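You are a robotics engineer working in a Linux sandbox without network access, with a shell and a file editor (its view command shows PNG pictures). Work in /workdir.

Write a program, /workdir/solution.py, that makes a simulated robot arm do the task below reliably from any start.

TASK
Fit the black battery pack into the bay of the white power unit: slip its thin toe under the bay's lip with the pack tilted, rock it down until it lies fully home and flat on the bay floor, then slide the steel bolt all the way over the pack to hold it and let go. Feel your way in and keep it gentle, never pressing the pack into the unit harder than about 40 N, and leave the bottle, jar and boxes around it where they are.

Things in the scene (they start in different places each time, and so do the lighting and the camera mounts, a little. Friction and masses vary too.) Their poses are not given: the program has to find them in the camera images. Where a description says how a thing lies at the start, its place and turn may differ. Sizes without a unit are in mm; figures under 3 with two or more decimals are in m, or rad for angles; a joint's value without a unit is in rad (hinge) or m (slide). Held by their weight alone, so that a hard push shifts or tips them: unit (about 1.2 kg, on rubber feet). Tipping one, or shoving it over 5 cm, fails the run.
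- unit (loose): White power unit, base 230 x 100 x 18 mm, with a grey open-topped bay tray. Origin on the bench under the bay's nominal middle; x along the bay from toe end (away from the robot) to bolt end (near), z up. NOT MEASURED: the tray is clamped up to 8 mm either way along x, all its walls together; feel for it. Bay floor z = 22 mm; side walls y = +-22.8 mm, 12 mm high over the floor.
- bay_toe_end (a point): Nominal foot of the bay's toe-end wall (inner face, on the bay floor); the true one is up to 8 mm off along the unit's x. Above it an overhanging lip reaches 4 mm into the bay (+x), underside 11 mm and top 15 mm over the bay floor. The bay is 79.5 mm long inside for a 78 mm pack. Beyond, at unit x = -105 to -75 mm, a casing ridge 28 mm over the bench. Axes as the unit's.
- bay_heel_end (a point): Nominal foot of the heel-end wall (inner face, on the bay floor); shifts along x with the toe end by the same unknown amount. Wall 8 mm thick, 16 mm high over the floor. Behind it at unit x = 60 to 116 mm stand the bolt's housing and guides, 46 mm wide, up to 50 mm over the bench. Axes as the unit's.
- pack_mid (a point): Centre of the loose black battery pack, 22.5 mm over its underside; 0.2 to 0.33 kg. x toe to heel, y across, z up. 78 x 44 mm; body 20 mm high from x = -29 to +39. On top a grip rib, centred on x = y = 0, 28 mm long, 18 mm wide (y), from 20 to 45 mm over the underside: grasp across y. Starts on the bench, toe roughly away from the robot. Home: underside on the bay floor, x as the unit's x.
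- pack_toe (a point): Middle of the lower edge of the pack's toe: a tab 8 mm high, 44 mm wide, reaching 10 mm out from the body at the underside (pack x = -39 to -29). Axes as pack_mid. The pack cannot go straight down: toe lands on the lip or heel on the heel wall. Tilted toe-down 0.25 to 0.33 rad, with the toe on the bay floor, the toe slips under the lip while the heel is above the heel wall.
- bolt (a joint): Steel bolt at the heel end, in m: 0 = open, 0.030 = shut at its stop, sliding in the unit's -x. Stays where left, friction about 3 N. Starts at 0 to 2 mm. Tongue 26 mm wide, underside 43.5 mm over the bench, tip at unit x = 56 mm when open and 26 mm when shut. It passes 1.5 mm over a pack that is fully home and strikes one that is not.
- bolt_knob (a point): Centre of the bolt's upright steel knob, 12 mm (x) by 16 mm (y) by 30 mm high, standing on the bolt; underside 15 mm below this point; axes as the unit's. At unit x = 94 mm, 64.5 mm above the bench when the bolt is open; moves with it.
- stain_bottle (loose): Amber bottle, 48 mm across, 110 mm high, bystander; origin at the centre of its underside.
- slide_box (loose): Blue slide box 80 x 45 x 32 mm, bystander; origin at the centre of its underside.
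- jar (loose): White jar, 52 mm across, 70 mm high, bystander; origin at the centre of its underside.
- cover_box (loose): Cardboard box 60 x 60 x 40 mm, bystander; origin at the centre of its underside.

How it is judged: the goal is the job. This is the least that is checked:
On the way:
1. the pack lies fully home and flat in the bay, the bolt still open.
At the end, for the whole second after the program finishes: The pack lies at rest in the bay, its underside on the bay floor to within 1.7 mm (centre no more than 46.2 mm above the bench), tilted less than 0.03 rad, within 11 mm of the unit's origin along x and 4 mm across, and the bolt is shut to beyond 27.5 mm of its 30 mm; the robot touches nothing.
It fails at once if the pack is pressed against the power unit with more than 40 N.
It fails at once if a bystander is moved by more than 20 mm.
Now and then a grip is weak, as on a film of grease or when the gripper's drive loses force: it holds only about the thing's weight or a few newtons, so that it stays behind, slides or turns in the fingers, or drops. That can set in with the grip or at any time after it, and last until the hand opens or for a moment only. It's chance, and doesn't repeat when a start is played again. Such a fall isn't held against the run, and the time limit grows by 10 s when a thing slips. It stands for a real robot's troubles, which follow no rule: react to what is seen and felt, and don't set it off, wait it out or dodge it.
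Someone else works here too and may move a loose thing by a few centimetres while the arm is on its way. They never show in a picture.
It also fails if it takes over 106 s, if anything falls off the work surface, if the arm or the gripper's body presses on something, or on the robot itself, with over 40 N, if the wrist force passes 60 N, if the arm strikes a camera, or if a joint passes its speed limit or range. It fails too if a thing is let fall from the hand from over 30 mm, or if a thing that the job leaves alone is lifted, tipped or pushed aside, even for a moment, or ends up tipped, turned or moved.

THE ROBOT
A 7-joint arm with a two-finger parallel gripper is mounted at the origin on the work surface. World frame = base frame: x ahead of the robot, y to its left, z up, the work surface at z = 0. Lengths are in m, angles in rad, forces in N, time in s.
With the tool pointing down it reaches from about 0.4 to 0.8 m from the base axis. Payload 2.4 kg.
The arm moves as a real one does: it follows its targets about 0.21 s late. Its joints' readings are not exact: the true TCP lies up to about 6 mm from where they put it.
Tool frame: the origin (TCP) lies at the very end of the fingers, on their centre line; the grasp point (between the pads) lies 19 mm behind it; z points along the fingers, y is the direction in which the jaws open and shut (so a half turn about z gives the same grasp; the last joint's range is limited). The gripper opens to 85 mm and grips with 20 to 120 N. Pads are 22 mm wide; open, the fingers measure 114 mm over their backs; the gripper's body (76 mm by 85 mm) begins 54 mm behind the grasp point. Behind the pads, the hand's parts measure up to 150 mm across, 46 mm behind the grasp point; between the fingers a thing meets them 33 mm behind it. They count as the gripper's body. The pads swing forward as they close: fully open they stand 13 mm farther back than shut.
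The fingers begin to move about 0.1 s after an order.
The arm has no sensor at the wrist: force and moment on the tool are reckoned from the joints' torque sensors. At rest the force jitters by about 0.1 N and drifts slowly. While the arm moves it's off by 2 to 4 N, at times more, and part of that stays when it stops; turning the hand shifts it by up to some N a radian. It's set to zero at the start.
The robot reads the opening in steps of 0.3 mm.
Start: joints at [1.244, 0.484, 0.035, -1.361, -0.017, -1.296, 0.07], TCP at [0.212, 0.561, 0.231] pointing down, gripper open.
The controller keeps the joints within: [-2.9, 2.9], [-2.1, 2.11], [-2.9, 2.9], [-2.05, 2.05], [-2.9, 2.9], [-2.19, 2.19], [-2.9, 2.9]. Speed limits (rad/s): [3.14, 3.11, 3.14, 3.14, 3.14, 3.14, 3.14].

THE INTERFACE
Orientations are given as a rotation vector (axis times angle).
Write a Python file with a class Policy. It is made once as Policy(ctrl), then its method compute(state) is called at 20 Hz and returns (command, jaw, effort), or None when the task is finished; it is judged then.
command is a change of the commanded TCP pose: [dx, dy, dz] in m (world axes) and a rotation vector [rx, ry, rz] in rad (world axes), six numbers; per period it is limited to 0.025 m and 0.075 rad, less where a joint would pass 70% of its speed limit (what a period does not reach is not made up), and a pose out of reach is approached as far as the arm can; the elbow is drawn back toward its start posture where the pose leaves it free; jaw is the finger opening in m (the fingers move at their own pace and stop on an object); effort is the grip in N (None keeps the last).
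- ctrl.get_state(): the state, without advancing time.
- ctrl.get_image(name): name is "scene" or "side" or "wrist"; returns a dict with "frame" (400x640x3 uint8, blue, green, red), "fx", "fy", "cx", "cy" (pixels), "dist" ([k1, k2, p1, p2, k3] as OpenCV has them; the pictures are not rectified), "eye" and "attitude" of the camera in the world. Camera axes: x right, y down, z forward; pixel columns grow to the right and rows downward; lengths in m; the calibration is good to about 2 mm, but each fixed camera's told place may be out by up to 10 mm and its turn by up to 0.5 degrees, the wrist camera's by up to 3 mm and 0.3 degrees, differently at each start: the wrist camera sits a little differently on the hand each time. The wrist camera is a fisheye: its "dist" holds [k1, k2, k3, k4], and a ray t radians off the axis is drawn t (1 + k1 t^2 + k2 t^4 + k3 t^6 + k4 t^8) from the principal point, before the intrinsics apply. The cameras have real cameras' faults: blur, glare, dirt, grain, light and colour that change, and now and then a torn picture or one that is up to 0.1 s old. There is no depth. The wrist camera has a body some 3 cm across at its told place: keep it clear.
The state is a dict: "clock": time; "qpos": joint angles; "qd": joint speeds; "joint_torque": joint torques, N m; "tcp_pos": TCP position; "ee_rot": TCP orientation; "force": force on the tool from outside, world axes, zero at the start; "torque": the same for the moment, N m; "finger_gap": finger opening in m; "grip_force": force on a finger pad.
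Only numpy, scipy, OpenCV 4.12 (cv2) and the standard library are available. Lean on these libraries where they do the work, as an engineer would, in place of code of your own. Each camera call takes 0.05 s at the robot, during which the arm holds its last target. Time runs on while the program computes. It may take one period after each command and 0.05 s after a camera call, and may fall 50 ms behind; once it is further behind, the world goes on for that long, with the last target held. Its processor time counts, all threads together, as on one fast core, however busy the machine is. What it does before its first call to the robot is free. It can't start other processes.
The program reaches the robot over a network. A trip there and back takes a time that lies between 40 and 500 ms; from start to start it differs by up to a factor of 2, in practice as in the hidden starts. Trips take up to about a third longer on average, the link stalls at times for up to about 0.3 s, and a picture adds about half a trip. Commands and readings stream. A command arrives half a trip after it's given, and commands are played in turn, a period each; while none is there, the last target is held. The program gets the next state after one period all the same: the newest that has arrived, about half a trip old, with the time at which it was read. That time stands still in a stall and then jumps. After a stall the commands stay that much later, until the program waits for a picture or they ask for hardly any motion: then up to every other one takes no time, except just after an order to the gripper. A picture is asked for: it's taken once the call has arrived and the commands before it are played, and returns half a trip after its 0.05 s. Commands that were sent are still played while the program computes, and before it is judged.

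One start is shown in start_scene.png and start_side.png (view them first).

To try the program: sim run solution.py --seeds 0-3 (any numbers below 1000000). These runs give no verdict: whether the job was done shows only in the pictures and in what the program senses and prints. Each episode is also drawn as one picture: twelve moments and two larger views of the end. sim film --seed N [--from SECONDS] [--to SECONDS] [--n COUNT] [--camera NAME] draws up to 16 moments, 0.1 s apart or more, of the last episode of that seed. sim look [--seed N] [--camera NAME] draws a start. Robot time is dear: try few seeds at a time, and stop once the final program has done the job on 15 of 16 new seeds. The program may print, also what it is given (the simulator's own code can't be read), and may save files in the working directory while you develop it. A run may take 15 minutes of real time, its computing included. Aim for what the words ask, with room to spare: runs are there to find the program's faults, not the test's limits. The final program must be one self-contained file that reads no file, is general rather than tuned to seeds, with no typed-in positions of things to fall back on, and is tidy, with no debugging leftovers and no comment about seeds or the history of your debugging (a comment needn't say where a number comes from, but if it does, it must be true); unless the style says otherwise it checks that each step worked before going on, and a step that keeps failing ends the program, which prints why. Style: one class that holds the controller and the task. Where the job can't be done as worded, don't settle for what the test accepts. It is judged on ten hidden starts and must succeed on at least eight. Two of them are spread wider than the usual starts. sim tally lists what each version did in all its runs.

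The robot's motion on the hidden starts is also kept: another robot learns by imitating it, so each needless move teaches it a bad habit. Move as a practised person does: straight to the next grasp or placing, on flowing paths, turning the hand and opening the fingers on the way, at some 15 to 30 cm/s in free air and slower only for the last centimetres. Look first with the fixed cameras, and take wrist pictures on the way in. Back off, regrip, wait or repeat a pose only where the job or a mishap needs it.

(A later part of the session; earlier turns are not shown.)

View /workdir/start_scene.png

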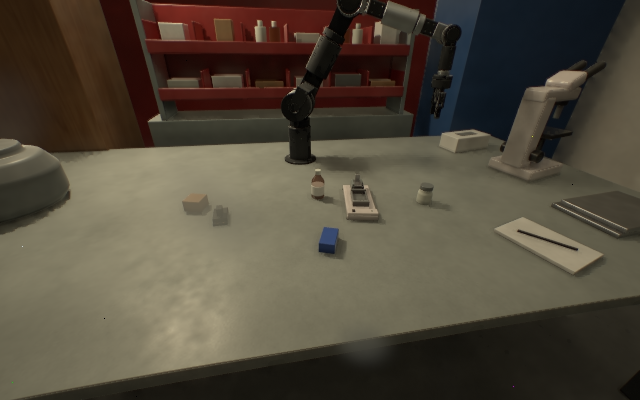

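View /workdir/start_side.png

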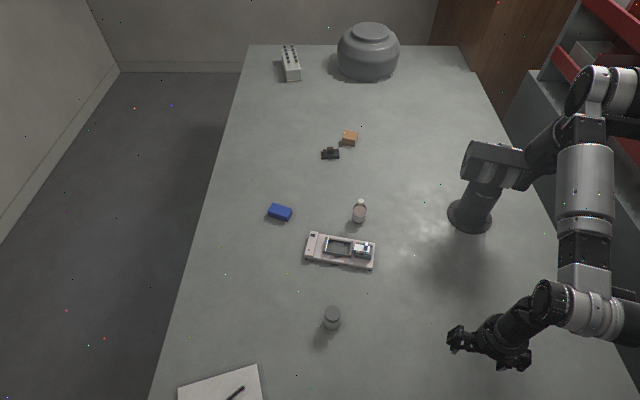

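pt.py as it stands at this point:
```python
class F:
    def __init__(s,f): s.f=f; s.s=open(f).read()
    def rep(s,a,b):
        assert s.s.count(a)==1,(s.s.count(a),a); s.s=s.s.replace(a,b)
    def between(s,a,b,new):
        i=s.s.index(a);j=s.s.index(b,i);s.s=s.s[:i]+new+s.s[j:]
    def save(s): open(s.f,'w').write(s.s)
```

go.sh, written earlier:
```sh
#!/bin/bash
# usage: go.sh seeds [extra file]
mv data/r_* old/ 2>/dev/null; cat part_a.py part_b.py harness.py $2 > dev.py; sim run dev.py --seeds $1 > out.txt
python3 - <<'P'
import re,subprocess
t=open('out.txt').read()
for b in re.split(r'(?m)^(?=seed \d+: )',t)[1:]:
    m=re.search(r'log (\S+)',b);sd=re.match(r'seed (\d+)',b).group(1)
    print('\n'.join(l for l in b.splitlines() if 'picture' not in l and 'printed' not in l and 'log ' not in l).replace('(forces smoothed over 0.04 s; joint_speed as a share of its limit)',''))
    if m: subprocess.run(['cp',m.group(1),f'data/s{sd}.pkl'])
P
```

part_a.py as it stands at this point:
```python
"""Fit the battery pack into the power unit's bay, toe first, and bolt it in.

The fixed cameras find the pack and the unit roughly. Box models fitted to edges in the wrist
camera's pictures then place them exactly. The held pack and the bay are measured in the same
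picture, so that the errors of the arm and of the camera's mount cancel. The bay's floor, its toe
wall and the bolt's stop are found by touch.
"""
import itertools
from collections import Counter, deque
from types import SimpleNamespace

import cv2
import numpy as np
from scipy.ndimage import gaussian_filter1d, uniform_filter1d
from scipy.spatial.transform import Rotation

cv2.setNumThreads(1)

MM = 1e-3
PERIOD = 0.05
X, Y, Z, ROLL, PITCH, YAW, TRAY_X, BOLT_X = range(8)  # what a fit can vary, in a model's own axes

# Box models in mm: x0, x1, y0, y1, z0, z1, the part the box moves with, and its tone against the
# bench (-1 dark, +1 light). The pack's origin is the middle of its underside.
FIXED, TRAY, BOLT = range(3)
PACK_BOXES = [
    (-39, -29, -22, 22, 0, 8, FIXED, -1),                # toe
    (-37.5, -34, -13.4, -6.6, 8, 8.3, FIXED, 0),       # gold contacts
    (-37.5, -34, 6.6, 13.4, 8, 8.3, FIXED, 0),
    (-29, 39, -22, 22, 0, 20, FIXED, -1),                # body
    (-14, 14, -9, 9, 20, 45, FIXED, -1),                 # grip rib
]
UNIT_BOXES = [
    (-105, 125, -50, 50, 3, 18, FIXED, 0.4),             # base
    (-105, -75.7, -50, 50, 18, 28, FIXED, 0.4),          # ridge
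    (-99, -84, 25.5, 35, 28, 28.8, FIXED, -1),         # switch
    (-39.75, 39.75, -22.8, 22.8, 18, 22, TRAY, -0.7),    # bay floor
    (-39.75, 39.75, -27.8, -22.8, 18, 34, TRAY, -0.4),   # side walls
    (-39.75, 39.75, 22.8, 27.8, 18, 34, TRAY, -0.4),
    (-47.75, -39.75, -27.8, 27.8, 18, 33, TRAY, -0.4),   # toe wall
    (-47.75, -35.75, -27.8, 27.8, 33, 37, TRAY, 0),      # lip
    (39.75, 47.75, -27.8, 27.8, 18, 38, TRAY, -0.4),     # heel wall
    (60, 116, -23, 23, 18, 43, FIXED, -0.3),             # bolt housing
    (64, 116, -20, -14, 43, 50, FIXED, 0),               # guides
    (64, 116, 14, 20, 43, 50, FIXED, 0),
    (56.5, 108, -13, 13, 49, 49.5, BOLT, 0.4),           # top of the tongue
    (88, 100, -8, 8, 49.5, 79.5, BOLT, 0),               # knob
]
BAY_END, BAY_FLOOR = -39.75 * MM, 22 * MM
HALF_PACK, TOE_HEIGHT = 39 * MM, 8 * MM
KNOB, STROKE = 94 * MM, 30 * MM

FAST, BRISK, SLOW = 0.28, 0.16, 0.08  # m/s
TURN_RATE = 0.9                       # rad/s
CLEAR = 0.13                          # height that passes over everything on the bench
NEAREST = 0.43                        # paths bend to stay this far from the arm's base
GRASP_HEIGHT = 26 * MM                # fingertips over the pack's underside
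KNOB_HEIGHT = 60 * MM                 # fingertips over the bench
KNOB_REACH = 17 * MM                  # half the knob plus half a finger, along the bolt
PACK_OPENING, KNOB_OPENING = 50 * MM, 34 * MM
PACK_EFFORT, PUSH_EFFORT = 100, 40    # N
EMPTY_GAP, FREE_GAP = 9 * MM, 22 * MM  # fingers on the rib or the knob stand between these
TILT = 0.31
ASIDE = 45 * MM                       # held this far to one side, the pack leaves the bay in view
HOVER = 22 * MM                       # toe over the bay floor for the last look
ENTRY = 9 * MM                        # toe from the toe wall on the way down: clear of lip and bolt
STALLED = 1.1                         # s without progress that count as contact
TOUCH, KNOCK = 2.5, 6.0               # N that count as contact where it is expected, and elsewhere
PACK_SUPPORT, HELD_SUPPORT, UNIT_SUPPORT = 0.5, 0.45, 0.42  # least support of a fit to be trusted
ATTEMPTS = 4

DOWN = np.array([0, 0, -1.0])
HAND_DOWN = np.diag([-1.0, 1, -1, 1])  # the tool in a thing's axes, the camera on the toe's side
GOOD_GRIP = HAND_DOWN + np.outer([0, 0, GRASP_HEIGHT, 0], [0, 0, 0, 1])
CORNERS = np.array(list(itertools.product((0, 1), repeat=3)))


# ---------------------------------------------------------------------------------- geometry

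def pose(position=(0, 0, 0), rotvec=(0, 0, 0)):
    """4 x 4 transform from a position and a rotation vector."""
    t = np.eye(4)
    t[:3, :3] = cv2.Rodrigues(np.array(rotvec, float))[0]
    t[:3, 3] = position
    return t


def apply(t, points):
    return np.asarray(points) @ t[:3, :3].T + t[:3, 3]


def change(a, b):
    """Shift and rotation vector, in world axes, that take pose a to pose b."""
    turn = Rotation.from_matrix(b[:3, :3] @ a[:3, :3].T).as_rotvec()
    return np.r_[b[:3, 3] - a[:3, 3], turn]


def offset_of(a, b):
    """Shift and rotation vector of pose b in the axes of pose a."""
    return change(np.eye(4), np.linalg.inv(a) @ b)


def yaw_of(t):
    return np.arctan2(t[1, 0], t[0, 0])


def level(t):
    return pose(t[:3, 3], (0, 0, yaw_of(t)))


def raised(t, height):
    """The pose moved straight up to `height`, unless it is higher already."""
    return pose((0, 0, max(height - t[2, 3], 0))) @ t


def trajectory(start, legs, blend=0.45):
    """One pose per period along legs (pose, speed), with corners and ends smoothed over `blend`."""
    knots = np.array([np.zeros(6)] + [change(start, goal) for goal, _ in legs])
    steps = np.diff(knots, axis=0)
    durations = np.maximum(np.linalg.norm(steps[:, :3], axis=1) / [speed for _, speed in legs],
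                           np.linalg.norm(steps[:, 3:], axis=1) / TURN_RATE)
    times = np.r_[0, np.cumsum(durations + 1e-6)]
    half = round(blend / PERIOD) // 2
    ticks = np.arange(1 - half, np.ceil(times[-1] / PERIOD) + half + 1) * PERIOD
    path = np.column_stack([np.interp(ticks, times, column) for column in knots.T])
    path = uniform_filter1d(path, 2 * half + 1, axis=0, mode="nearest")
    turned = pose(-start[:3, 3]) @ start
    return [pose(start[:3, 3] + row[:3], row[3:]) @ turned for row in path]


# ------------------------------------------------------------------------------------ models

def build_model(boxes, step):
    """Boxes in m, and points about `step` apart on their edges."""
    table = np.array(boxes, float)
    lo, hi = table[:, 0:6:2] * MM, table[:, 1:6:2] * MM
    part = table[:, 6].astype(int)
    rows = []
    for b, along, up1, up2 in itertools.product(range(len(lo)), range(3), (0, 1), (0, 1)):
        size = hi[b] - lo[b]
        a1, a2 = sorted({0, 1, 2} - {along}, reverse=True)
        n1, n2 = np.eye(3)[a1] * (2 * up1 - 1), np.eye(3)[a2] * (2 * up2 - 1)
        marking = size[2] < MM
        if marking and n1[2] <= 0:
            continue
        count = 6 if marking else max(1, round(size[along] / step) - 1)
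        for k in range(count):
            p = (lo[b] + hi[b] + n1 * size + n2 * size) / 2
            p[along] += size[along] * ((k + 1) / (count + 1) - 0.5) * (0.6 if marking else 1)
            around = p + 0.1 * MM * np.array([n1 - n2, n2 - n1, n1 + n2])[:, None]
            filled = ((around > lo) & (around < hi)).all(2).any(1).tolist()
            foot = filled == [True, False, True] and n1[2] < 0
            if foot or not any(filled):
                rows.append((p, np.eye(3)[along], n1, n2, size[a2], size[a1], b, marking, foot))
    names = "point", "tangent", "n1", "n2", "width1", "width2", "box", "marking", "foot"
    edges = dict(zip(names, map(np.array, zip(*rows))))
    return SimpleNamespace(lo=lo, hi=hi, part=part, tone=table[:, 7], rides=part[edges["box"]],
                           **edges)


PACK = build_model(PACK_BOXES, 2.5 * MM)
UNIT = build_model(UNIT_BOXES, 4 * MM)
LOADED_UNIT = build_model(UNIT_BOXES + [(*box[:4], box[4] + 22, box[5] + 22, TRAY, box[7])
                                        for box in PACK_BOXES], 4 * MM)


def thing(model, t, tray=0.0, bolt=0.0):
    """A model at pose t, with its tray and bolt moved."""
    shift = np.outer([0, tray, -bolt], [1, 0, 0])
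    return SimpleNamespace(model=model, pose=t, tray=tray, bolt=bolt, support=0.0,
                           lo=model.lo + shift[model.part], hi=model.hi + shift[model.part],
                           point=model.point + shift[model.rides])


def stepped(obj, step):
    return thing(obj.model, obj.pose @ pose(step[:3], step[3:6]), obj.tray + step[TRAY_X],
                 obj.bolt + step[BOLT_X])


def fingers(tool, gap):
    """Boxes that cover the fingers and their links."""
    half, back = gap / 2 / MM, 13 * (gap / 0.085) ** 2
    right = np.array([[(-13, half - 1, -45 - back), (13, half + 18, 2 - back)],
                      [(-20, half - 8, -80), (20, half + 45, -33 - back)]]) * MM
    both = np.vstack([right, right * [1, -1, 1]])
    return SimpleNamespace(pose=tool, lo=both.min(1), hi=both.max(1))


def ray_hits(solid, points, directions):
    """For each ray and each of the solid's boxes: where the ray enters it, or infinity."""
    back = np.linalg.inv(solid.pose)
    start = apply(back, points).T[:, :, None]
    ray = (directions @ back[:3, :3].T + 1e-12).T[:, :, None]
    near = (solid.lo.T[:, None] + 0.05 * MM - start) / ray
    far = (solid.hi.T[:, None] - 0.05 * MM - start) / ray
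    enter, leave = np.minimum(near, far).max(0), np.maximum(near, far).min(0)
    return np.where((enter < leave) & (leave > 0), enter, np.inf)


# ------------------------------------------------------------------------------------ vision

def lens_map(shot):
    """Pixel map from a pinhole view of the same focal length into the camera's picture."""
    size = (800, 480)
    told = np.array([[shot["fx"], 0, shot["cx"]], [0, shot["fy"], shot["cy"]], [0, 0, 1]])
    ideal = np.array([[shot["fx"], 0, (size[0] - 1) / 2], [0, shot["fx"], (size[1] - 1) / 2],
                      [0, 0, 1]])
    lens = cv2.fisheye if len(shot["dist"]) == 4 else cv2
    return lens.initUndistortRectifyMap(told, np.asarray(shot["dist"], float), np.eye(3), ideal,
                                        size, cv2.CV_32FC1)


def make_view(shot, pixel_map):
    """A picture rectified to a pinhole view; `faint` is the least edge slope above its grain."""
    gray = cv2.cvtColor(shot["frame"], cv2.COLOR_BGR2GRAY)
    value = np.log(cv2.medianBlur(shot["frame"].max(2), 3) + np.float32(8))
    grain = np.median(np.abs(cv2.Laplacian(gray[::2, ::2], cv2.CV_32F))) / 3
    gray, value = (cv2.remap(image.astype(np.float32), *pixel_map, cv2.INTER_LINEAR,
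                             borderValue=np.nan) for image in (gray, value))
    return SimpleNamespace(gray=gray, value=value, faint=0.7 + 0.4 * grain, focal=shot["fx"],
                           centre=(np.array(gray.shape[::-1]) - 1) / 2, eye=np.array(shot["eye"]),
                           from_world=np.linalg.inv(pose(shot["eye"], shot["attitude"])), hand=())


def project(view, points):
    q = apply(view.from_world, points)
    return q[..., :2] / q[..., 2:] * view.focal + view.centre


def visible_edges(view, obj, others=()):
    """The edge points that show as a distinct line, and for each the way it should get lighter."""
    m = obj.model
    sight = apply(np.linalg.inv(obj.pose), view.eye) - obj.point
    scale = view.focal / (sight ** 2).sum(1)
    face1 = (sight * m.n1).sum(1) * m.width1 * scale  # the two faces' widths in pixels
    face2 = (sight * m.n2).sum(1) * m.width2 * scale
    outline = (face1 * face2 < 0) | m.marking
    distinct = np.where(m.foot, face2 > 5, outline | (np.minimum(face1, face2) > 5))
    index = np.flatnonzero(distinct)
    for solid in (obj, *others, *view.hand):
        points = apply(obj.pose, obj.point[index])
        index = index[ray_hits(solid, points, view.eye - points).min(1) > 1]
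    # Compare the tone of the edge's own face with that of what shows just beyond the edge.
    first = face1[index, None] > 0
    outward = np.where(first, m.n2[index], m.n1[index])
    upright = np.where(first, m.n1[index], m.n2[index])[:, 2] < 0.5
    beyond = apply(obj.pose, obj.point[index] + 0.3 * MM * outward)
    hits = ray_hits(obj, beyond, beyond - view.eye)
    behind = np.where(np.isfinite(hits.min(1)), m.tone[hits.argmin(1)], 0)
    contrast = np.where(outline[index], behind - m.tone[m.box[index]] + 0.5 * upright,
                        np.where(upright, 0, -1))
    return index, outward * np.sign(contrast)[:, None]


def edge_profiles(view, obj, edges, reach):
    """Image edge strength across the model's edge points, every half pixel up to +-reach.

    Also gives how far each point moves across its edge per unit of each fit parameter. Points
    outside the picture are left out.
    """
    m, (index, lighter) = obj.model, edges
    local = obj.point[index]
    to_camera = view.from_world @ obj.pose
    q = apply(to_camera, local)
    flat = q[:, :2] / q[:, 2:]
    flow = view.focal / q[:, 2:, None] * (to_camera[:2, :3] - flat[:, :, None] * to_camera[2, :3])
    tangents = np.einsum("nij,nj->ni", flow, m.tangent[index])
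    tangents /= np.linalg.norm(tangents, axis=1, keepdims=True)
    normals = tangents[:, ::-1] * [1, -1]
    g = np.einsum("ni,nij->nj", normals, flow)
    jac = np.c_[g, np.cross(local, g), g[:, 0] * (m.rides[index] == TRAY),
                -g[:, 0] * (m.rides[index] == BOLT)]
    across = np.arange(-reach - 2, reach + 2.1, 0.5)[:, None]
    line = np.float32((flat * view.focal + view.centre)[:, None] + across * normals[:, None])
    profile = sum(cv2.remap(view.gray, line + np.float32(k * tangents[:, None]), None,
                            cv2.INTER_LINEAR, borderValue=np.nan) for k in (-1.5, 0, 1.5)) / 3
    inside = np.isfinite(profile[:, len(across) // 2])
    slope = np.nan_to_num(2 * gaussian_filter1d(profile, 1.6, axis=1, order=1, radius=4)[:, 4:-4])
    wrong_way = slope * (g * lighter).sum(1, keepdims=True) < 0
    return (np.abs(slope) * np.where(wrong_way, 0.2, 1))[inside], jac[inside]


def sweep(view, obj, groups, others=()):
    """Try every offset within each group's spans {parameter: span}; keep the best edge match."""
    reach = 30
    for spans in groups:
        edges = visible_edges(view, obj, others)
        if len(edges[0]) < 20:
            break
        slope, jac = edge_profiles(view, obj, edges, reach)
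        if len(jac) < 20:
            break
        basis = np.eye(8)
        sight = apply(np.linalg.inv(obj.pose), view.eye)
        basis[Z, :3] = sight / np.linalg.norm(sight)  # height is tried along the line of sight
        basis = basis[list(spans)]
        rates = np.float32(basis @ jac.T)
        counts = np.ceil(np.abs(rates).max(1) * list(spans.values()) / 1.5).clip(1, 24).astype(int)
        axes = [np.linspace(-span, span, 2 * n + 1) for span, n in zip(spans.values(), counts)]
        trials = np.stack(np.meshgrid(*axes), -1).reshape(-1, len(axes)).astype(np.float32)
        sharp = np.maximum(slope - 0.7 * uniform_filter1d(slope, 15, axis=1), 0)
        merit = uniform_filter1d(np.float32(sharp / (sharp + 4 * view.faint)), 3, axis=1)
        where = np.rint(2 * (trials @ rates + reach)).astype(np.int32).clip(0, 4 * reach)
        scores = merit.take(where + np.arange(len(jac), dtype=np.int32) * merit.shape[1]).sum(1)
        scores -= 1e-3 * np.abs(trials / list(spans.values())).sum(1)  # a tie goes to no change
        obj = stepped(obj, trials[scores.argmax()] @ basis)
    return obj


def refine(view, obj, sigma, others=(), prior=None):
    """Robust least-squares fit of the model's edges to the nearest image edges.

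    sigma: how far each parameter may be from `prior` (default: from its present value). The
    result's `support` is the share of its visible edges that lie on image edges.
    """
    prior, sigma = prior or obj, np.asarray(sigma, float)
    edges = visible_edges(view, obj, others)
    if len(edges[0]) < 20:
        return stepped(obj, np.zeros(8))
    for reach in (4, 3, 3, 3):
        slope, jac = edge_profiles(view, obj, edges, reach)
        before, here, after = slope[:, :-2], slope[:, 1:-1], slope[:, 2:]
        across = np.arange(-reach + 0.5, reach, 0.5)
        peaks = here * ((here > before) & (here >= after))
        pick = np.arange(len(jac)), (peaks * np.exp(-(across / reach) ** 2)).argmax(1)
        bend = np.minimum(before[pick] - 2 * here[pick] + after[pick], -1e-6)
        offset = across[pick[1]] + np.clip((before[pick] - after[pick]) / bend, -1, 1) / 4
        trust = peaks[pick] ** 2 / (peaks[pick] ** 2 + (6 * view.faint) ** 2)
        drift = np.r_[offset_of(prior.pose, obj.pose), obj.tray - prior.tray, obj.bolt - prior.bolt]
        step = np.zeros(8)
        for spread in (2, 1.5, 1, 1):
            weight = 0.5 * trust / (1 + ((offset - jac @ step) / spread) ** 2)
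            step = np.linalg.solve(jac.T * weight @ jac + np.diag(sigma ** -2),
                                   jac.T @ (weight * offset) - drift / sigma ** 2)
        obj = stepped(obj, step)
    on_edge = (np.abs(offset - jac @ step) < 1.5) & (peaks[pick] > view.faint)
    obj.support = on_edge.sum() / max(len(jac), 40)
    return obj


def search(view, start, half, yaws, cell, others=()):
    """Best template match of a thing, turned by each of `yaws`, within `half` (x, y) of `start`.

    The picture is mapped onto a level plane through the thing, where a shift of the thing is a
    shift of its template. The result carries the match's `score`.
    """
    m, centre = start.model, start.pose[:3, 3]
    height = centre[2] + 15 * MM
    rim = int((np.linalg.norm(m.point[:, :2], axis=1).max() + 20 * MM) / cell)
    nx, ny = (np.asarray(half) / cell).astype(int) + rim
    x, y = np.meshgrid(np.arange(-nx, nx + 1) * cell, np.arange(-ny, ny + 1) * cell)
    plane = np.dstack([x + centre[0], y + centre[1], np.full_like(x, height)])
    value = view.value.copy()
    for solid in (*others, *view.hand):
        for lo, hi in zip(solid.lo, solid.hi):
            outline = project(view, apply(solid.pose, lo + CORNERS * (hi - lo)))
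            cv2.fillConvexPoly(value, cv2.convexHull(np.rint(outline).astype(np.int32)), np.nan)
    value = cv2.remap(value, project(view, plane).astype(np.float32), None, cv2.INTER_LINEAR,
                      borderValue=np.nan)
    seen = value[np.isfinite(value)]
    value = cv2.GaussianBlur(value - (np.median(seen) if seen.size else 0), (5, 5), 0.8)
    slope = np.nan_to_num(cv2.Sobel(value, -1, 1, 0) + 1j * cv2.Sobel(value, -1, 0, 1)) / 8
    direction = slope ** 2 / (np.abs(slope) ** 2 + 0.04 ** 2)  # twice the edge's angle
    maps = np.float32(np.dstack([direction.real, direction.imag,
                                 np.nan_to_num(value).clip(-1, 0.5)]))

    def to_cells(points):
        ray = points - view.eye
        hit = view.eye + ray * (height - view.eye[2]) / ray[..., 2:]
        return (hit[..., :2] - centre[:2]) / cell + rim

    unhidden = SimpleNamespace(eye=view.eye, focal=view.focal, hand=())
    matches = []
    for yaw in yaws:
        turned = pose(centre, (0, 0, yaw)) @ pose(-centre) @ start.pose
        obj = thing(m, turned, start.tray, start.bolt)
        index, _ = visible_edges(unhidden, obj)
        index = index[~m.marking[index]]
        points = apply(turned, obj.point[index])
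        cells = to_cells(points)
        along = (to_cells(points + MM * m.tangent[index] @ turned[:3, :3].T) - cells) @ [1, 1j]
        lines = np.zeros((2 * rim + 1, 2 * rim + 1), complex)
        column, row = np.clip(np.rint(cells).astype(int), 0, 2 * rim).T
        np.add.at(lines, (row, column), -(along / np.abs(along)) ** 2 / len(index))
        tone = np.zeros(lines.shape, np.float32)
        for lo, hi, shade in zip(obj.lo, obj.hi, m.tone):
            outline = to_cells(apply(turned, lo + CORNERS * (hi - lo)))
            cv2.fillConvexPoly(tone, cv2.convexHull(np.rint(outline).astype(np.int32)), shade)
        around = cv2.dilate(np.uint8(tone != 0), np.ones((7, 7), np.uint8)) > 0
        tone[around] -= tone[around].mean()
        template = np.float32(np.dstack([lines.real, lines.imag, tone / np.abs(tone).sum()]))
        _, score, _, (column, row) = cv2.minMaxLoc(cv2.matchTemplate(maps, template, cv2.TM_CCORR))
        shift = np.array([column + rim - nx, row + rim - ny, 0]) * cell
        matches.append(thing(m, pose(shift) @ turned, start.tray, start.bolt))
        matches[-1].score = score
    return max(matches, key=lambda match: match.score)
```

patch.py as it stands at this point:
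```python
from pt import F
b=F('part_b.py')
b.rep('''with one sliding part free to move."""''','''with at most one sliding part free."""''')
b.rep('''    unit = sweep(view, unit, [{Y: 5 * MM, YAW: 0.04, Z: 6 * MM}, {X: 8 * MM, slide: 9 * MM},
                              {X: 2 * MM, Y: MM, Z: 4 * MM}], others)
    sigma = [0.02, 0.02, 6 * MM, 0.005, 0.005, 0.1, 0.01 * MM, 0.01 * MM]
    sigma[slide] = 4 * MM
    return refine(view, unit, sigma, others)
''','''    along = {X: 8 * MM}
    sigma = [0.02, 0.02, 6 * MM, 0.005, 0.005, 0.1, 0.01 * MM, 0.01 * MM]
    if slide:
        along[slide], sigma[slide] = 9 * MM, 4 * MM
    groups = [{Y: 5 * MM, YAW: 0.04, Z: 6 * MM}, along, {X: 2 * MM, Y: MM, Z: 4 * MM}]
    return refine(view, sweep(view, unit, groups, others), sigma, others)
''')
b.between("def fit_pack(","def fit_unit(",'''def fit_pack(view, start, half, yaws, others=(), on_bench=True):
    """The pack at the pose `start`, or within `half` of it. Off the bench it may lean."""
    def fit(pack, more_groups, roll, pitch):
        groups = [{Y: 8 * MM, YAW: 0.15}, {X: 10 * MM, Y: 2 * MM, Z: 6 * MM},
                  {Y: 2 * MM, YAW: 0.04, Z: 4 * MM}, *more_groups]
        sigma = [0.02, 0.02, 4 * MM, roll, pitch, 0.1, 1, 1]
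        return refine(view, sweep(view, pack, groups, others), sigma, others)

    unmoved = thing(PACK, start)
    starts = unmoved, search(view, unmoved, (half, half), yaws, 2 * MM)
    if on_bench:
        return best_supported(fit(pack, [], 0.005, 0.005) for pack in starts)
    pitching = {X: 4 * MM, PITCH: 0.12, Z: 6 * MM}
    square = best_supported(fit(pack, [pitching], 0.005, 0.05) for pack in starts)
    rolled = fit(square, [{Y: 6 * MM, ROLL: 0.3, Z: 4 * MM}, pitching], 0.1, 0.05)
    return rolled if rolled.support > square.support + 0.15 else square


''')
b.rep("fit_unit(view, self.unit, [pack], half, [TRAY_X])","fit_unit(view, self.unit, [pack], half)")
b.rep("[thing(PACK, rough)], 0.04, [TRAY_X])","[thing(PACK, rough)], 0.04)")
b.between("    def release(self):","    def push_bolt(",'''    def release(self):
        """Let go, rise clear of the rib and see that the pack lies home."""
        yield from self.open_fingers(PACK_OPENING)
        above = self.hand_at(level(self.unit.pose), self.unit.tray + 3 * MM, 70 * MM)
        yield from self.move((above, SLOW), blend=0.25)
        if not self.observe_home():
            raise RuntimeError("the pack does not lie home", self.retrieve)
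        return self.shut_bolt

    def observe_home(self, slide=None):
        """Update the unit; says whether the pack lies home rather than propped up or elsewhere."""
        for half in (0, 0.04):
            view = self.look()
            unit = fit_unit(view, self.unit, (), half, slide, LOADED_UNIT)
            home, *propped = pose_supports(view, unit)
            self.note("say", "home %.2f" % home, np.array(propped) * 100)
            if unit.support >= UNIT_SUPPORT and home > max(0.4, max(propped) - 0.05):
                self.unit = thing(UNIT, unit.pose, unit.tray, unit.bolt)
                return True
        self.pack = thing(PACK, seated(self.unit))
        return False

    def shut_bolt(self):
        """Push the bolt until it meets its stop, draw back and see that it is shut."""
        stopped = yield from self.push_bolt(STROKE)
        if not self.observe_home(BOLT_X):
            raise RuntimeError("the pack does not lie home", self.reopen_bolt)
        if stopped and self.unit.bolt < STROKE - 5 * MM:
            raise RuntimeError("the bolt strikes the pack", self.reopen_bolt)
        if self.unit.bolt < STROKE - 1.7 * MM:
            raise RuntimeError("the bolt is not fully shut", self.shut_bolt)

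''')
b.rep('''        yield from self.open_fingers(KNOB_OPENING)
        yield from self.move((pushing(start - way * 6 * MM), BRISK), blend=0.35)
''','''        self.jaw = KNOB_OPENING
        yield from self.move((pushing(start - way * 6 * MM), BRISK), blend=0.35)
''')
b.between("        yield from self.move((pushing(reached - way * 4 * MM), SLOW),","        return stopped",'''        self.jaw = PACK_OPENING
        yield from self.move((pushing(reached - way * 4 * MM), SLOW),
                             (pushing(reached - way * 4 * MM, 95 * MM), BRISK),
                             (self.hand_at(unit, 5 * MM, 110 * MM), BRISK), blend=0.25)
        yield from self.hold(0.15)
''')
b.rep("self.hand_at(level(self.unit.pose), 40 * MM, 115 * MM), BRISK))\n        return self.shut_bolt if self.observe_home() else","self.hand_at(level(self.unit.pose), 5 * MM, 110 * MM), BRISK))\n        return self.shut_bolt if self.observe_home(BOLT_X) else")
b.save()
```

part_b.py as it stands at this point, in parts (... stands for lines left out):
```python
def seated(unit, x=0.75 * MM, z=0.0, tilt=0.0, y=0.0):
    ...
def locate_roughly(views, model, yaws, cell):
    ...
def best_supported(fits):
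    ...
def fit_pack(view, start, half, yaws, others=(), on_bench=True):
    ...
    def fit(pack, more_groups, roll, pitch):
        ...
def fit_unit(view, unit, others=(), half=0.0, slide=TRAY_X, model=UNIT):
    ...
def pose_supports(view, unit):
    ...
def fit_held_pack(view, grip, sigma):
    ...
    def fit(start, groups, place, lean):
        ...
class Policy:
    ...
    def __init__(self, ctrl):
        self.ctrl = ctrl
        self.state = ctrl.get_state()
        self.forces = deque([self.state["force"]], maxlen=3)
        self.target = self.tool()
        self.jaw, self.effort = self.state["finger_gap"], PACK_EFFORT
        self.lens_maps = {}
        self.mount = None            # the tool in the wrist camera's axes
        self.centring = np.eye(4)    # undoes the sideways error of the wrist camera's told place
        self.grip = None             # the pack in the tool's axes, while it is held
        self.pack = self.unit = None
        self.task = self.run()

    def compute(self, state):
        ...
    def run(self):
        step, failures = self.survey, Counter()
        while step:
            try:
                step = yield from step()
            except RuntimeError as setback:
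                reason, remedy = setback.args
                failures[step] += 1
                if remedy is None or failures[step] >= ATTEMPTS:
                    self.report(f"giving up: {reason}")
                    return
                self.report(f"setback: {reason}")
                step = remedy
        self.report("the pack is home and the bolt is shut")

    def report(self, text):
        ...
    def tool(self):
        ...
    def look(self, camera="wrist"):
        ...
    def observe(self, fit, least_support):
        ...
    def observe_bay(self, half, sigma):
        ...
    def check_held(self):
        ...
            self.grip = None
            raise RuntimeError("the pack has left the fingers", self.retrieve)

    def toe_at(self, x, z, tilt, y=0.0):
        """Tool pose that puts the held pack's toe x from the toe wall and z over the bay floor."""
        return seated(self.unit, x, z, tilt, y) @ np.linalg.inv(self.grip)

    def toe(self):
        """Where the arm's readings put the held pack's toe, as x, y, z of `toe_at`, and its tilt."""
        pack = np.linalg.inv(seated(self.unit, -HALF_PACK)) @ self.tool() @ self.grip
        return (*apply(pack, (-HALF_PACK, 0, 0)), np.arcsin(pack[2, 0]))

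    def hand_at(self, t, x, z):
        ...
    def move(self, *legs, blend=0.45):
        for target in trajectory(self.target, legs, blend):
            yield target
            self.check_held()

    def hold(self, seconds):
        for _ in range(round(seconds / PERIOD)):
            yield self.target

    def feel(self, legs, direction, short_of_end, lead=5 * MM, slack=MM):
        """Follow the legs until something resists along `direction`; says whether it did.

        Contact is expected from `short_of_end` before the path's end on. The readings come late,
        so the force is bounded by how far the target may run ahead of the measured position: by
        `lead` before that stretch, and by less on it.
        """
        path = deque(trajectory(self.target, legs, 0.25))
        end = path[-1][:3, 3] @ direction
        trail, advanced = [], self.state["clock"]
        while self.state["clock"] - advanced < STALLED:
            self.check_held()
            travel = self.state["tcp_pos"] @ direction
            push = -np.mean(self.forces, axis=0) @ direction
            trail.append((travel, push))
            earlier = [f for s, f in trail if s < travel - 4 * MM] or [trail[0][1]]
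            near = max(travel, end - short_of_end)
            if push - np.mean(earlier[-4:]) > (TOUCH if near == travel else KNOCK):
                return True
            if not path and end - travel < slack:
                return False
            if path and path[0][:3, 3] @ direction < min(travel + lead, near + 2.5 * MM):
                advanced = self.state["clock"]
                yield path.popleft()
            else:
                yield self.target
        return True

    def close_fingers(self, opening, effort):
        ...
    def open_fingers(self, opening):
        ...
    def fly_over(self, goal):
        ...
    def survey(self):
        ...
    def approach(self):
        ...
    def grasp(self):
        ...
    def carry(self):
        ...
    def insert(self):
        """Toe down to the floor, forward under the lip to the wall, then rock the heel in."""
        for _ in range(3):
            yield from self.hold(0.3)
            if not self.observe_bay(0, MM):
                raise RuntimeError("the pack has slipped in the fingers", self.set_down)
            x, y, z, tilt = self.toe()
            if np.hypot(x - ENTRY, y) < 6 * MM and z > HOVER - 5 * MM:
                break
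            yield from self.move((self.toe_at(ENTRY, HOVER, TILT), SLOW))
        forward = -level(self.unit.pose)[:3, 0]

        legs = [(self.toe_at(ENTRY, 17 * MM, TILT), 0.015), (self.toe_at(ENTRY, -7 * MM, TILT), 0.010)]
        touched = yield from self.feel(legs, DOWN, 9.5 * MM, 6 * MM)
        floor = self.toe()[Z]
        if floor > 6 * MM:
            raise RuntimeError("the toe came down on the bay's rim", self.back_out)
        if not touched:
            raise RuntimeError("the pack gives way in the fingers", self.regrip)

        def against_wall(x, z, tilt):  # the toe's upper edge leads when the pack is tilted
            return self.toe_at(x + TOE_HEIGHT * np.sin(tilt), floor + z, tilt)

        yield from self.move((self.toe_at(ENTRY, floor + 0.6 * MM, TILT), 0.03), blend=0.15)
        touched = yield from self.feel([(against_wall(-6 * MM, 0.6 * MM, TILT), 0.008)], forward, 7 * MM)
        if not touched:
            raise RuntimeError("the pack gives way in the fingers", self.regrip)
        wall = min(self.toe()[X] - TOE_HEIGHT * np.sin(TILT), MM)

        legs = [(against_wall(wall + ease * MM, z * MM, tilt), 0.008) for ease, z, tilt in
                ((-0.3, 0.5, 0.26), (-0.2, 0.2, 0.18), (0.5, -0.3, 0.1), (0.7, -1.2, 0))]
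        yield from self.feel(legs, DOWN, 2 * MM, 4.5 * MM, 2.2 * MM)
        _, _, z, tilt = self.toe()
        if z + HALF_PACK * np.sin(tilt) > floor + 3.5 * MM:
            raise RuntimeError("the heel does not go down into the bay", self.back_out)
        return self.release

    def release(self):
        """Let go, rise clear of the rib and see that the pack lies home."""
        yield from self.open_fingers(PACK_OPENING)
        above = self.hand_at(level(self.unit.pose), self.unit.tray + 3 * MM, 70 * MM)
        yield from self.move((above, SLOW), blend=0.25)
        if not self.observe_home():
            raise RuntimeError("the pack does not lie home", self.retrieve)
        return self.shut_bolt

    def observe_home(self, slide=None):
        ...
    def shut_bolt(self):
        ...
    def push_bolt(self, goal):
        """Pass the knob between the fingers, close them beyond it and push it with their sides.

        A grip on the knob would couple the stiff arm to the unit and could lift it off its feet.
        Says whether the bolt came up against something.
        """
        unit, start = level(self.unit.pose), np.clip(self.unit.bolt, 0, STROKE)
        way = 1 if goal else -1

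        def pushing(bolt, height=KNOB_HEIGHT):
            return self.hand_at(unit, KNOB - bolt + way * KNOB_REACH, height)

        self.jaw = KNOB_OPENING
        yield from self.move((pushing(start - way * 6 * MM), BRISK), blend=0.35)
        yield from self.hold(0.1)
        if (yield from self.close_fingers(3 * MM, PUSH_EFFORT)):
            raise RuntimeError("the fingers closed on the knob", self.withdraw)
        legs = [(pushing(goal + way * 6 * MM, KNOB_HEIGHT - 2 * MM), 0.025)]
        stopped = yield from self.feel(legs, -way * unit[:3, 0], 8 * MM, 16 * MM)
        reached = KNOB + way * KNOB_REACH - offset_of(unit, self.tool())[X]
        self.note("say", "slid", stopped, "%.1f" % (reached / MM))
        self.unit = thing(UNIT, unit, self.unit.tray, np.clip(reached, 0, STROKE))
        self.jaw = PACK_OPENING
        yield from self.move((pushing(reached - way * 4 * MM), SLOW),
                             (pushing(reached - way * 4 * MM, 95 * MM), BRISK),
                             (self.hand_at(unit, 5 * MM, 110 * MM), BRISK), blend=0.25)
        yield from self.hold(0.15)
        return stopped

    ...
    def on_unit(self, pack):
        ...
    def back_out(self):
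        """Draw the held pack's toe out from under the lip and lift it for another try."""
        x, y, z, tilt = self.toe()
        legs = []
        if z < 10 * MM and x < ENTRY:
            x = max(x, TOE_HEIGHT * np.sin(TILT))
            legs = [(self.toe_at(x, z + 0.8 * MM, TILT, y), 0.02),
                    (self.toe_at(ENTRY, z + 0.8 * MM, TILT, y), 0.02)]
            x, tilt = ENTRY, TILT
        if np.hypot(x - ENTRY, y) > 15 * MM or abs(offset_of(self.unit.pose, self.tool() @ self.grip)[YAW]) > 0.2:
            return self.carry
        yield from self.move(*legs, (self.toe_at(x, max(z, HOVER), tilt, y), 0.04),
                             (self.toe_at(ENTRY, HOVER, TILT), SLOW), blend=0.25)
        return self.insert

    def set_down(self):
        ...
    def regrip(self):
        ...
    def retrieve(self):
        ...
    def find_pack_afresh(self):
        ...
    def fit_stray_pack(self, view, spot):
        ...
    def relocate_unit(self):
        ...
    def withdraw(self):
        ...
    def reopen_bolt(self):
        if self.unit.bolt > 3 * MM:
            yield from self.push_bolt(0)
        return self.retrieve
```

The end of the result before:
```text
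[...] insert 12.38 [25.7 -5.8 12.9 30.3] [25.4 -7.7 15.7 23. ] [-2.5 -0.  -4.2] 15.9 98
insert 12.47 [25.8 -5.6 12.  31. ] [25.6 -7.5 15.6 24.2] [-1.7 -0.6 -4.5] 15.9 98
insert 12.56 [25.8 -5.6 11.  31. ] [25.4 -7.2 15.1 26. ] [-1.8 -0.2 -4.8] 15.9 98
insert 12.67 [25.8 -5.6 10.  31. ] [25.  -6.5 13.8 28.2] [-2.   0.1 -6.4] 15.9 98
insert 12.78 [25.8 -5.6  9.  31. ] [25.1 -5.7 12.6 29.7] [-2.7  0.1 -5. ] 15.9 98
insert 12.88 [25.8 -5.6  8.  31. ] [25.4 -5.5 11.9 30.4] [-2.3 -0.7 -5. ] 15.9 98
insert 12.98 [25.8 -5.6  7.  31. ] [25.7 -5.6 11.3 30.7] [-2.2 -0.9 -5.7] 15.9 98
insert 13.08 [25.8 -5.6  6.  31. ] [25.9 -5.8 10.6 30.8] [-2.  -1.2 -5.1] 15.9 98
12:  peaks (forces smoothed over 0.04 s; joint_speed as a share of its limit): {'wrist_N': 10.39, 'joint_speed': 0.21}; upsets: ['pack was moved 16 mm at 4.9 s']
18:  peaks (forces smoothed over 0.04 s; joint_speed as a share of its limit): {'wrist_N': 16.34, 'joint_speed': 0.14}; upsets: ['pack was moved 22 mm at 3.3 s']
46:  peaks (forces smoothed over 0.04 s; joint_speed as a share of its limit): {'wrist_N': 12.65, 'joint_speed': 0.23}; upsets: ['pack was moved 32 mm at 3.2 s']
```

```bash
cd /workdir; cat > patch.py <<'E'
from pt import F
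a=F('part_a.py')
a.between("        count = 6 if marking","            around =",'''        if marking:
            places = np.linspace(MM, size[along] - MM, max(6, round(size[along] / (2 * MM))))
        else:
            places = np.linspace(0, size[along], max(2, round(size[along] / step)) + 1)[1:-1]
        for place in places:
            p = (lo[b] + hi[b] + n1 * size + n2 * size) / 2
            p[along] = lo[b, along] + place
''')
a.rep("for box in PACK_BOXES], 4 * MM)","for box in PACK_BOXES if box[7] < 0], 4 * MM)")
a.rep("PACK_OPENING, KNOB_OPENING = 50 * MM, 34 * MM","PACK_OPENING, KNOB_OPENING = 44 * MM, 34 * MM")
a.save()
b=F('part_b.py')
b.rep("0.1, 0.01 * MM, 0.01 * MM]","0.1, MM, 0.01 * MM]")
b.between("        legs = [(self.toe_at(ENTRY, 17","        _, _, z, tilt",'''        legs = [(self.toe_at(ENTRY, 17 * MM, TILT), 0.015),
                (self.toe_at(ENTRY, -7 * MM, TILT), 0.010)]
        touched = yield from self.feel(legs, DOWN, 9.5 * MM, lead=6 * MM)
        floor = self.toe()[Z]
        if floor > 6 * MM:
            raise RuntimeError("the toe came down on the bay's rim", self.back_out)
        if not touched:
            raise RuntimeError("the pack gives way in the fingers", self.regrip)

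        # From here on x is that of the toe's upper edge, which leads while the pack is tilted.
        def leg(x, z, tilt):
            return self.toe_at(x + TOE_HEIGHT * np.sin(tilt), floor + z, tilt), 0.008

        def upper_edge(tool):
            x, _, _, tilt = self.toe(tool)
            return x - TOE_HEIGHT * np.sin(tilt)

        yield from self.move((self.toe_at(ENTRY, floor + 0.6 * MM, TILT), 0.03), blend=0.15)
        if not (yield from self.feel([leg(-6 * MM, 0.6 * MM, TILT)], forward, 6.5 * MM)):
            raise RuntimeError("the pack gives way in the fingers", self.regrip)

        # The toe stays lightly pressed to the wall until the heel is past the top of its own wall.
        pressed = min(upper_edge(self.target), upper_edge(self.tool()) - MM)
        legs = [leg(pressed, 0.4 * MM, 0.24), leg(pressed, 0, 0.16)]
        if not (yield from self.feel(legs, DOWN, 0, lead=5 * MM, slack=np.inf, blend=0.15)):
            wall = upper_edge(self.tool())
            legs = [leg(wall + 0.5 * MM, -0.3 * MM, 0.1), leg(wall + 0.9 * MM, -1.2 * MM, 0)]
            yield from self.feel(legs, DOWN, 2 * MM, lead=5 * MM, slack=2.2 * MM, blend=0.15)
''')
b.rep("def feel(self, legs, direction, short_of_end, lead=5 * MM, slack=MM):","def feel(self, legs, direction, short_of_end, lead=5 * MM, slack=MM, blend=0.25, touch=TOUCH):")
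b.rep("trajectory(self.target, legs, 0.25)","trajectory(self.target, legs, blend)")
b.rep("(TOUCH if near == travel else KNOCK)","(touch if near == travel else KNOCK)")
b.rep("near + 2.5 * MM","near + PRESS")
b.rep("    def toe(self):","    def toe(self, tool=None):")
b.rep('''        pack = np.linalg.inv(seated(self.unit, -HALF_PACK)) @ self.tool() @ self.grip
        return (*apply(pack, (-HALF_PACK, 0, 0)), np.arcsin(pack[2, 0]))''','''        tool = self.tool() if tool is None else tool
        pack = np.linalg.inv(seated(self.unit, -HALF_PACK)) @ tool @ self.grip
        return (*apply(pack, (-HALF_PACK, 0, 0)), np.arcsin(pack[2, 0]))''')
b.rep("max(propped) - 0.05","max(propped) - 0.1")
b.between("        stopped = yield from self.push_bolt(STROKE)","        yield from self.move((pushing(start",'''        stopped = yield from self.push_bolt(self.unit.bolt, STROKE)
        felt = self.unit.bolt
        if not self.observe_home(BOLT_X):
            raise RuntimeError("the pack does not lie home", self.reopen_bolt)
        seen, self.unit.bolt = self.unit.bolt, min(felt, self.unit.bolt)
        self.note("say", "bolt", stopped, "%.1f %.1f" % (felt / MM, seen / MM))
        at_stop = stopped and felt > STROKE - 3.5 * MM and seen > STROKE - 8 * MM
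        if not (at_stop or seen > STROKE - 1.5 * MM):
            blocked_again = stopped and self.failures[self.shut_bolt] % 2
            raise RuntimeError("the bolt is not fully shut",
                               self.reopen_bolt if blocked_again else self.shut_bolt)

    def push_bolt(self, start, goal):
        """Pass the knob between the fingers, close them beyond it and push it with their sides.

        A grip on the knob would couple the stiff arm to the unit and could lift it off its feet.
        Says whether the bolt came up against something.
        """
        unit, way = level(self.unit.pose), np.sign(goal - start)

        def pushing(bolt, height=KNOB_HEIGHT):
            return self.hand_at(unit, KNOB - bolt + way * KNOB_REACH, height)

        self.jaw = KNOB_OPENING
''')
b.rep("-way * unit[:3, 0], 8 * MM, 16 * MM)","-way * unit[:3, 0], 7.5 * MM, lead=16 * MM, touch=3.0)")
b.rep('''        self.note("say", "slid", stopped, "%.1f" % (reached / MM))\n''','')
b.rep('''        if self.unit.bolt > 3 * MM:
            yield from self.push_bolt(0)
''','''        yield from self.push_bolt(STROKE, 0)
''')
b.rep("        step, failures = self.survey, Counter()\n","        step = self.survey\n")
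b.s=b.s.replace(" failures[step]"," self.failures[step]")
b.rep("        self.task = self.run()","        self.failures = Counter()\n        self.task = self.run()")
b.rep("unit, way = level(self.unit.pose), np.sign(goal - start)","unit, way = level(self.unit.pose), 1 if goal else -1")
b.between("        legs = []\n        if z < 10","            x, tilt = ENTRY",'''        legs = []
        if z < 10 * MM and x < ENTRY:
            x, z = max(x, TOE_HEIGHT * np.sin(TILT)), min(z + 0.8 * MM, 2.3 * MM)
            legs = [(self.toe_at(x, z, TILT, y), 0.02), (self.toe_at(ENTRY, z, TILT, y), 0.015)]
''')
b.save()
a=F('part_a.py');a.rep("STALLED = 1.1 ","PRESS = 2.1 * MM                      # how far the target runs ahead where contact is expected\nSTALLED = 1.1 ");a.save()
E
python3 patch.py; ./go.sh 16,24,43,45,10,12,8,18; python3 rep.py s data/s{16,24,43,45,10,12,8,18}.pkl | grep  'pkl\|insert\|bolt\|release\|##'
```

```text
seed 16: ran (25.81 s, 0.69 s of it while the program computed)
  peaks : {'wrist_N': 13.38, 'joint_speed': 0.16}; upsets: ['pack was moved 20 mm at 3.0 s']
     24.4 s  the pack is home and the bolt is shut
seed 24: ran (25.95 s, 0.65 s of it while the program computed)
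  peaks : {'wrist_N': 11.42, 'joint_speed': 0.26}; upsets: ['pack was moved 35 mm at 3.0 s']
     24.5 s  the pack is home and the bolt is shut
seed 43: ran (27.23 s, 0.53 s of it while the program computed)
  peaks : {'wrist_N': 11.64, 'joint_speed': 0.21}
     25.9 s  the pack is home and the bolt is shut
seed 45: ran (28.21 s, 0.66 s of it while the program computed)
  peaks : {'wrist_N': 11.93, 'joint_speed': 0.27}
     26.9 s  the pack is home and the bolt is shut
seed 10: ran (34.65 s, 1.03 s of it while the program computed)
  peaks : {'wrist_N': 9.9, 'joint_speed': 0.22}
     27.9 s  setback: the bolt is not fully shut
     33.2 s  the pack is home and the bolt is shut
seed 12: ran (25.86 s, 1.02 s of it while the program computed)
  peaks : {'wrist_N': 12.1, 'joint_speed': 0.23}
     24.5 s  the pack is home and the bolt is shut
seed 8: ran (29.24 s, 0.92 s of it while the program computed)
  peaks : {'wrist_N': 8.36, 'joint_speed': 0.21}; upsets: ['pack was moved 16 mm at 5.0 s']
     27.8 s  the pack is home and the bolt is shut
seed 18: ran (25.8 s, 1.1 s of it while the program computed)
  peaks : {'wrist_N': 13.78, 'joint_speed': 0.15}; upsets: ['pack was moved 35 mm at 3.5 s']
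     24.4 s  the pack is home and the bolt is shut
8 run
data/s16.pkl
  0.7 survey U sup 0.00 [ 658. -102.    0.] rpy [   0.     0.  3041.6] tray 0.0 bolt 0.0 score 1.24
  8.8 carry U sup 0.88 [645.4 -94.6  -1.7] rpy [   0.4   -3.2 3028.9] tray 5.4 bolt 0.0
  10.6 insert held 0.58 [-0.1  0.4 27.2 -0.8  4.8 -0.7]
  10.6 insert U sup 0.89 [645.6 -94.   -1.5] rpy [   5.4    0.6 3050.8] tray 5.6 bolt 0.0
  13.2 insert feel True [  9.   -0.    1.8 309.3]
  15.1 insert feel True [  1.6  -0.    3.  310.7]
  16.0 insert feel False [ -0.9   0.4   2.4 228.4]
  17.6 insert feel False [-2.4 -0.4  1.8 16.7]
  18.6 release U sup 0.70 [648.  -93.5  -1.8] rpy [   4.3    2.5 3052.6] tray 5.8 bolt 0.0
  18.6 release home 0.69 [38.3 24.7]
  23.0 shut_bolt feel True 
  24.4 shut_bolt U sup 0.82 [648.1 -93.7  -1.4] rpy [   6.8   -6.2 3053.8] tray 5.8 bolt 28.8
  24.4 shut_bolt home 0.89 [56.2 39.4]
  24.4 shut_bolt bolt True 30.0 28.8
  24.4 shut_bolt ## the pack is home and the bolt is shut
data/s24.pkl
  0.6 survey U sup 0.00 [ 502. -130.    0.] rpy [   0.     0.  3141.6] tray 0.0 bolt 0.0 score 1.33
  8.7 carry U sup 0.67 [ 505.1 -116.3   -2.1] rpy [  -0.4    5.8 3131.4] tray 5.3 bolt -0.0
  10.3 insert held 0.61 [-1.3 -2.6 28.5  4.   5.8 -3.2]
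  10.3 insert U sup 0.85 [ 504.2 -115.9   -3.4] rpy [   -5.2     0.1 -3135.5] tray 6.3 bolt -0.0
  14.3 insert feel True [  8.9   0.   -1.4 309.1]
  15.9 insert feel True [  3.    0.   -0.3 312.3]
  16.8 insert feel False [ -0.4   0.4  -0.3 212.4]
  18.2 insert feel True [-2.2 -0.  -1.2 13.5]
  19.3 release U sup 0.74 [ 509.3 -115.9   -3.7] rpy [   -6.3     7.1 -3132.1] tray 6.8 bolt 0.0
  19.3 release home 0.71 [56.3 39. ]
  23.1 shut_bolt feel True 
  24.5 shut_bolt U sup 0.81 [ 511.1 -115.9   -2.3] rpy [   -8.5    -1.6 -3131.5] tray 6.8 bolt 29.2
  24.5 shut_bolt home 0.85 [59.4 36.7]
  24.5 shut_bolt bolt True 28.8 29.2
  24.5 shut_bolt ## the pack is home and the bolt is shut
data/s43.pkl
  0.6 survey U sup 0.00 [582.  58.   0.] rpy [    0.      0.  -2941.6] tray 0.0 bolt 0.0 score 1.32
  10.3 carry U sup 0.77 [586.8  68.   -5.2] rpy [   -1.     -0.7 -2915. ] tray 1.3 bolt 0.0
  12.0 insert held 0.64 [ 0.2  0.4 27.5  2.3  1.9 -2.2]
  12.0 insert U sup 0.85 [585.5  65.5  -3.4] rpy [    0.9     1.8 -2938.1] tray 0.1 bolt 0.0
  15.0 insert feel True [  9.    0.    0.3 309.2]
  16.7 insert feel True [  2.5   0.5   1.5 312.3]
  17.7 insert feel False [  0.   -0.3   0.7 207. ]
  19.1 insert feel False [-1.8 -0.2  0.9  9.5]
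  20.3 release U sup 0.76 [586.7  66.5  -2.9] rpy [   -0.5     5.4 -2938. ] tray -0.5 bolt -0.0
  20.3 release home 0.82 [59.8 40.5]
  24.4 shut_bolt feel True 
  25.9 shut_bolt U sup 0.82 [587.6  66.3  -2. ] rpy [   -0.9    -2.3 -2935. ] tray -0.2 bolt 29.5
  25.9 shut_bolt home 0.93 [58.3 35.5]
  25.9 shut_bolt bolt True 28.7 29.5
  25.9 shut_bolt ## the pack is home and the bolt is shut
data/s45.pkl
  0.8 survey U sup 0.00 [534.  78.   0.] rpy [    0.      0.  -2941.6] tray 0.0 bolt 0.0 score 1.14
  9.7 carry U sup 0.86 [533.1  75.4  -6.1] rpy [   -3.2     2.  -2939. ] tray 4.1 bolt 0.0
  11.6 insert held 0.57 [-0.7  0.4 28.8  1.4 -0.9 -1.7]
  11.6 insert U sup 0.89 [532.7  73.7  -3.6] rpy [   -0.      2.  -2949.6] tray 3.2 bolt 0.0
  14.7 insert feel True [  8.9  -0.    0.2 309.1]
  16.4 insert feel True [  2.6   0.    1.3 312.6]
  17.4 insert feel False [ -0.6   0.    1.5 215.3]
  18.8 insert feel False [-2.2 -0.1  0.2 25.6]
  20.3 release U sup 0.71 [535.2  74.7  -3.7] rpy [   -0.6     2.3 -2950.4] tray 2.8 bolt 0.0
  20.3 release home 0.65 [36.9 33.5]
  25.4 shut_bolt feel True 
  26.9 shut_bolt U sup 0.73 [536.2  74.5  -3.4] rpy [   -2.2    -2.7 -2948.6] tray 3.0 bolt 29.4
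  26.9 shut_bolt home 0.75 [50.9 44.9]
  26.9 shut_bolt bolt True 30.0 29.4
  26.9 shut_bolt ## the pack is home and the bolt is shut
data/s10.pkl
  0.7 survey U sup 0.00 [526. 146.   0.] rpy [   0.     0.  2941.6] tray 0.0 bolt 0.0 score 1.31
  10.8 carry U sup 0.70 [525.4 135.8  10.2] rpy [   6.1    0.4 2947.1] tray 5.5 bolt 0.0
  12.7 insert held 0.76 [-0.  -1.4 27.9  2.5  5.9 -1.8]
  12.7 insert U sup 0.90 [525.6 141.1  -3.9] rpy [   1.7    2.  2933.8] tray 8.3 bolt 0.0
  13.9 insert held 0.65 [-0.1 -1.4 28.1  3.2  9.3 -3.3]
  13.9 insert U sup 0.87 [525.5 141.2  -4.1] rpy [  -0.9    2.2 2933.8] tray 8.7 bolt 0.0
  16.9 insert feel True [  8.9  -0.1   1.  309. ]
  18.6 insert feel True [  2.2  -0.    2.2 311.3]
  19.6 insert feel False [ -0.5  -0.2   1.9 214.2]
  20.8 insert feel False [-1.8  0.1  0.8 25.2]
  22.0 release U sup 0.79 [528.5 141.   -4.1] rpy [   0.9    1.8 2934.7] tray 9.1 bolt 0.0
  22.0 release home 0.74 [43.6 41.5]
  26.5 shut_bolt feel True 
  27.9 shut_bolt U sup 0.81 [527.9 141.   -4. ] rpy [   1.1   -4.3 2937.5] tray 8.6 bolt 21.9
  27.9 shut_bolt home 0.74 [54.9 39.7]
  27.9 shut_bolt bolt True 30.0 21.9
  27.9 shut_bolt ## setback: the bolt is not fully shut
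  31.8 shut_bolt feel True 
  33.2 shut_bolt U sup 0.76 [527.9 141.   -4. ] rpy [   0.8   -4.  2937.5] tray 8.5 bolt 22.0
  33.2 shut_bolt home 0.72 [55.6 36.5]
  33.2 shut_bolt bolt True 30.0 22.0
  33.2 shut_bolt ## the pack is home and the bolt is shut
data/s12.pkl
  0.7 survey U sup 0.00 [ 502. -230.    0.] rpy [   0.     0.  2941.6] tray 0.0 bolt 0.0 score 1.12
  9.6 carry U sup 0.80 [ 504.  -236.6   -1.2] rpy [   1.    -0.6 2929.8] tray 6.7 bolt -0.0
  11.3 insert held 0.65 [ 0.5  0.6 25.5  1.2  4.7 -0.1]
  11.3 insert U sup 0.91 [ 503.8 -235.9   -2.2] rpy [   2.5    0.  2949.2] tray 7.4 bolt -0.0
  14.0 insert feel True [  9.   -0.    2.2 309.3]
  15.9 insert feel True [  1.1  -0.    3.5 310.9]
  16.9 insert feel False [ -0.4   0.1   2.5 217.8]
  18.0 insert feel True [-1.5  0.1  2.6 58.1]
  19.1 release U sup 0.75 [ 504.6 -236.    -1.5] rpy [   2.7    2.5 2952.6] tray 6.7 bolt -0.0
  19.1 release home 0.70 [54.5 25.8]
  23.0 shut_bolt feel True 
  24.5 shut_bolt U sup 0.80 [ 504.6 -235.9   -1.6] rpy [   3.4   -4.3 2951.6] tray 6.8 bolt 28.6
  24.5 shut_bolt home 0.78 [49.1 35.3]
  24.5 shut_bolt bolt True 29.0 28.6
  24.5 shut_bolt ## the pack is home and the bolt is shut
data/s8.pkl
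  0.8 survey U sup 0.00 [534. 250.   0.] rpy [    0.      0.  -2941.6] tray 0.0 bolt 0.0 score 1.13
  11.6 carry U sup 0.86 [539.  267.3  -3. ] rpy [    4.4    -3.4 -2956.5] tray 0.3 bolt -0.0
  13.4 insert held 0.63 [ 0.  -0.5 26.9  0.8  2.7 -0.1]
  13.4 insert U sup 0.92 [538.4 266.2  -2. ] rpy [    7.2    -1.5 -2964.5] tray 0.1 bolt -0.0
  16.5 insert feel True [  9.1   0.    0.3 309.2]
  18.2 insert feel True [  2.5   0.1   1.4 311.8]
  19.1 insert feel False [ -0.6   0.2   1.3 214.3]
  20.4 insert feel False [-1.5 -0.2  0.  22.7]
  21.8 release U sup 0.70 [540.4 267.2  -2.8] rpy [    5.1     2.7 -2965.7] tray -0.0 bolt 0.0
  21.8 release home 0.74 [26.2 20.1]
  26.4 shut_bolt feel True 
  27.8 shut_bolt U sup 0.79 [541.1 267.1  -2.2] rpy [    6.1    -4.8 -2965.8] tray 0.4 bolt 29.3
  27.8 shut_bolt home 0.70 [48.3 26.6]
  27.8 shut_bolt bolt True 30.0 29.3
  27.8 shut_bolt ## the pack is home and the bolt is shut
data/s18.pkl
  0.6 survey U sup 0.00 [ 546. -130.    0.] rpy [   0.     0.  2941.6] tray 0.0 bolt 0.0 score 1.06
  9.0 carry U sup 0.81 [ 545.1 -143.8   -3. ] rpy [  -2.4    0.  2872.1] tray -5.6 bolt 0.0
  10.7 insert held 0.52 [-0.5  1.1 28.6  0.2  3.2 -0.3]
  10.7 insert U sup 0.88 [ 546.9 -142.5   -2.1] rpy [  -1.2    4.7 2887.5] tray -4.9 bolt 0.0
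  13.2 insert feel True [  9.   -0.    2.5 309.6]
  15.1 insert feel True [  1.6  -0.    3.7 310.6]
  16.0 insert feel False [ -0.3  -0.1   2.8 228.2]
  17.4 insert feel False [-1.6 -0.   2.3 27.3]
  18.4 release U sup 0.73 [ 547.7 -142.5   -1.7] rpy [   1.5    3.5 2890.1] tray -5.2 bolt 0.0
  18.4 release home 0.74 [41.5 37.2]
  23.0 shut_bolt feel True 
  24.4 shut_bolt U sup 0.84 [ 548.2 -143.    -1.2] rpy [   0.3   -2.  2893.6] tray -5.3 bolt 28.4
  24.4 shut_bolt home 0.88 [51.8 37.5]
  24.4 shut_bolt bolt True 30.0 28.4
  24.4 shut_bolt ## the pack is home and the bolt is shut
```

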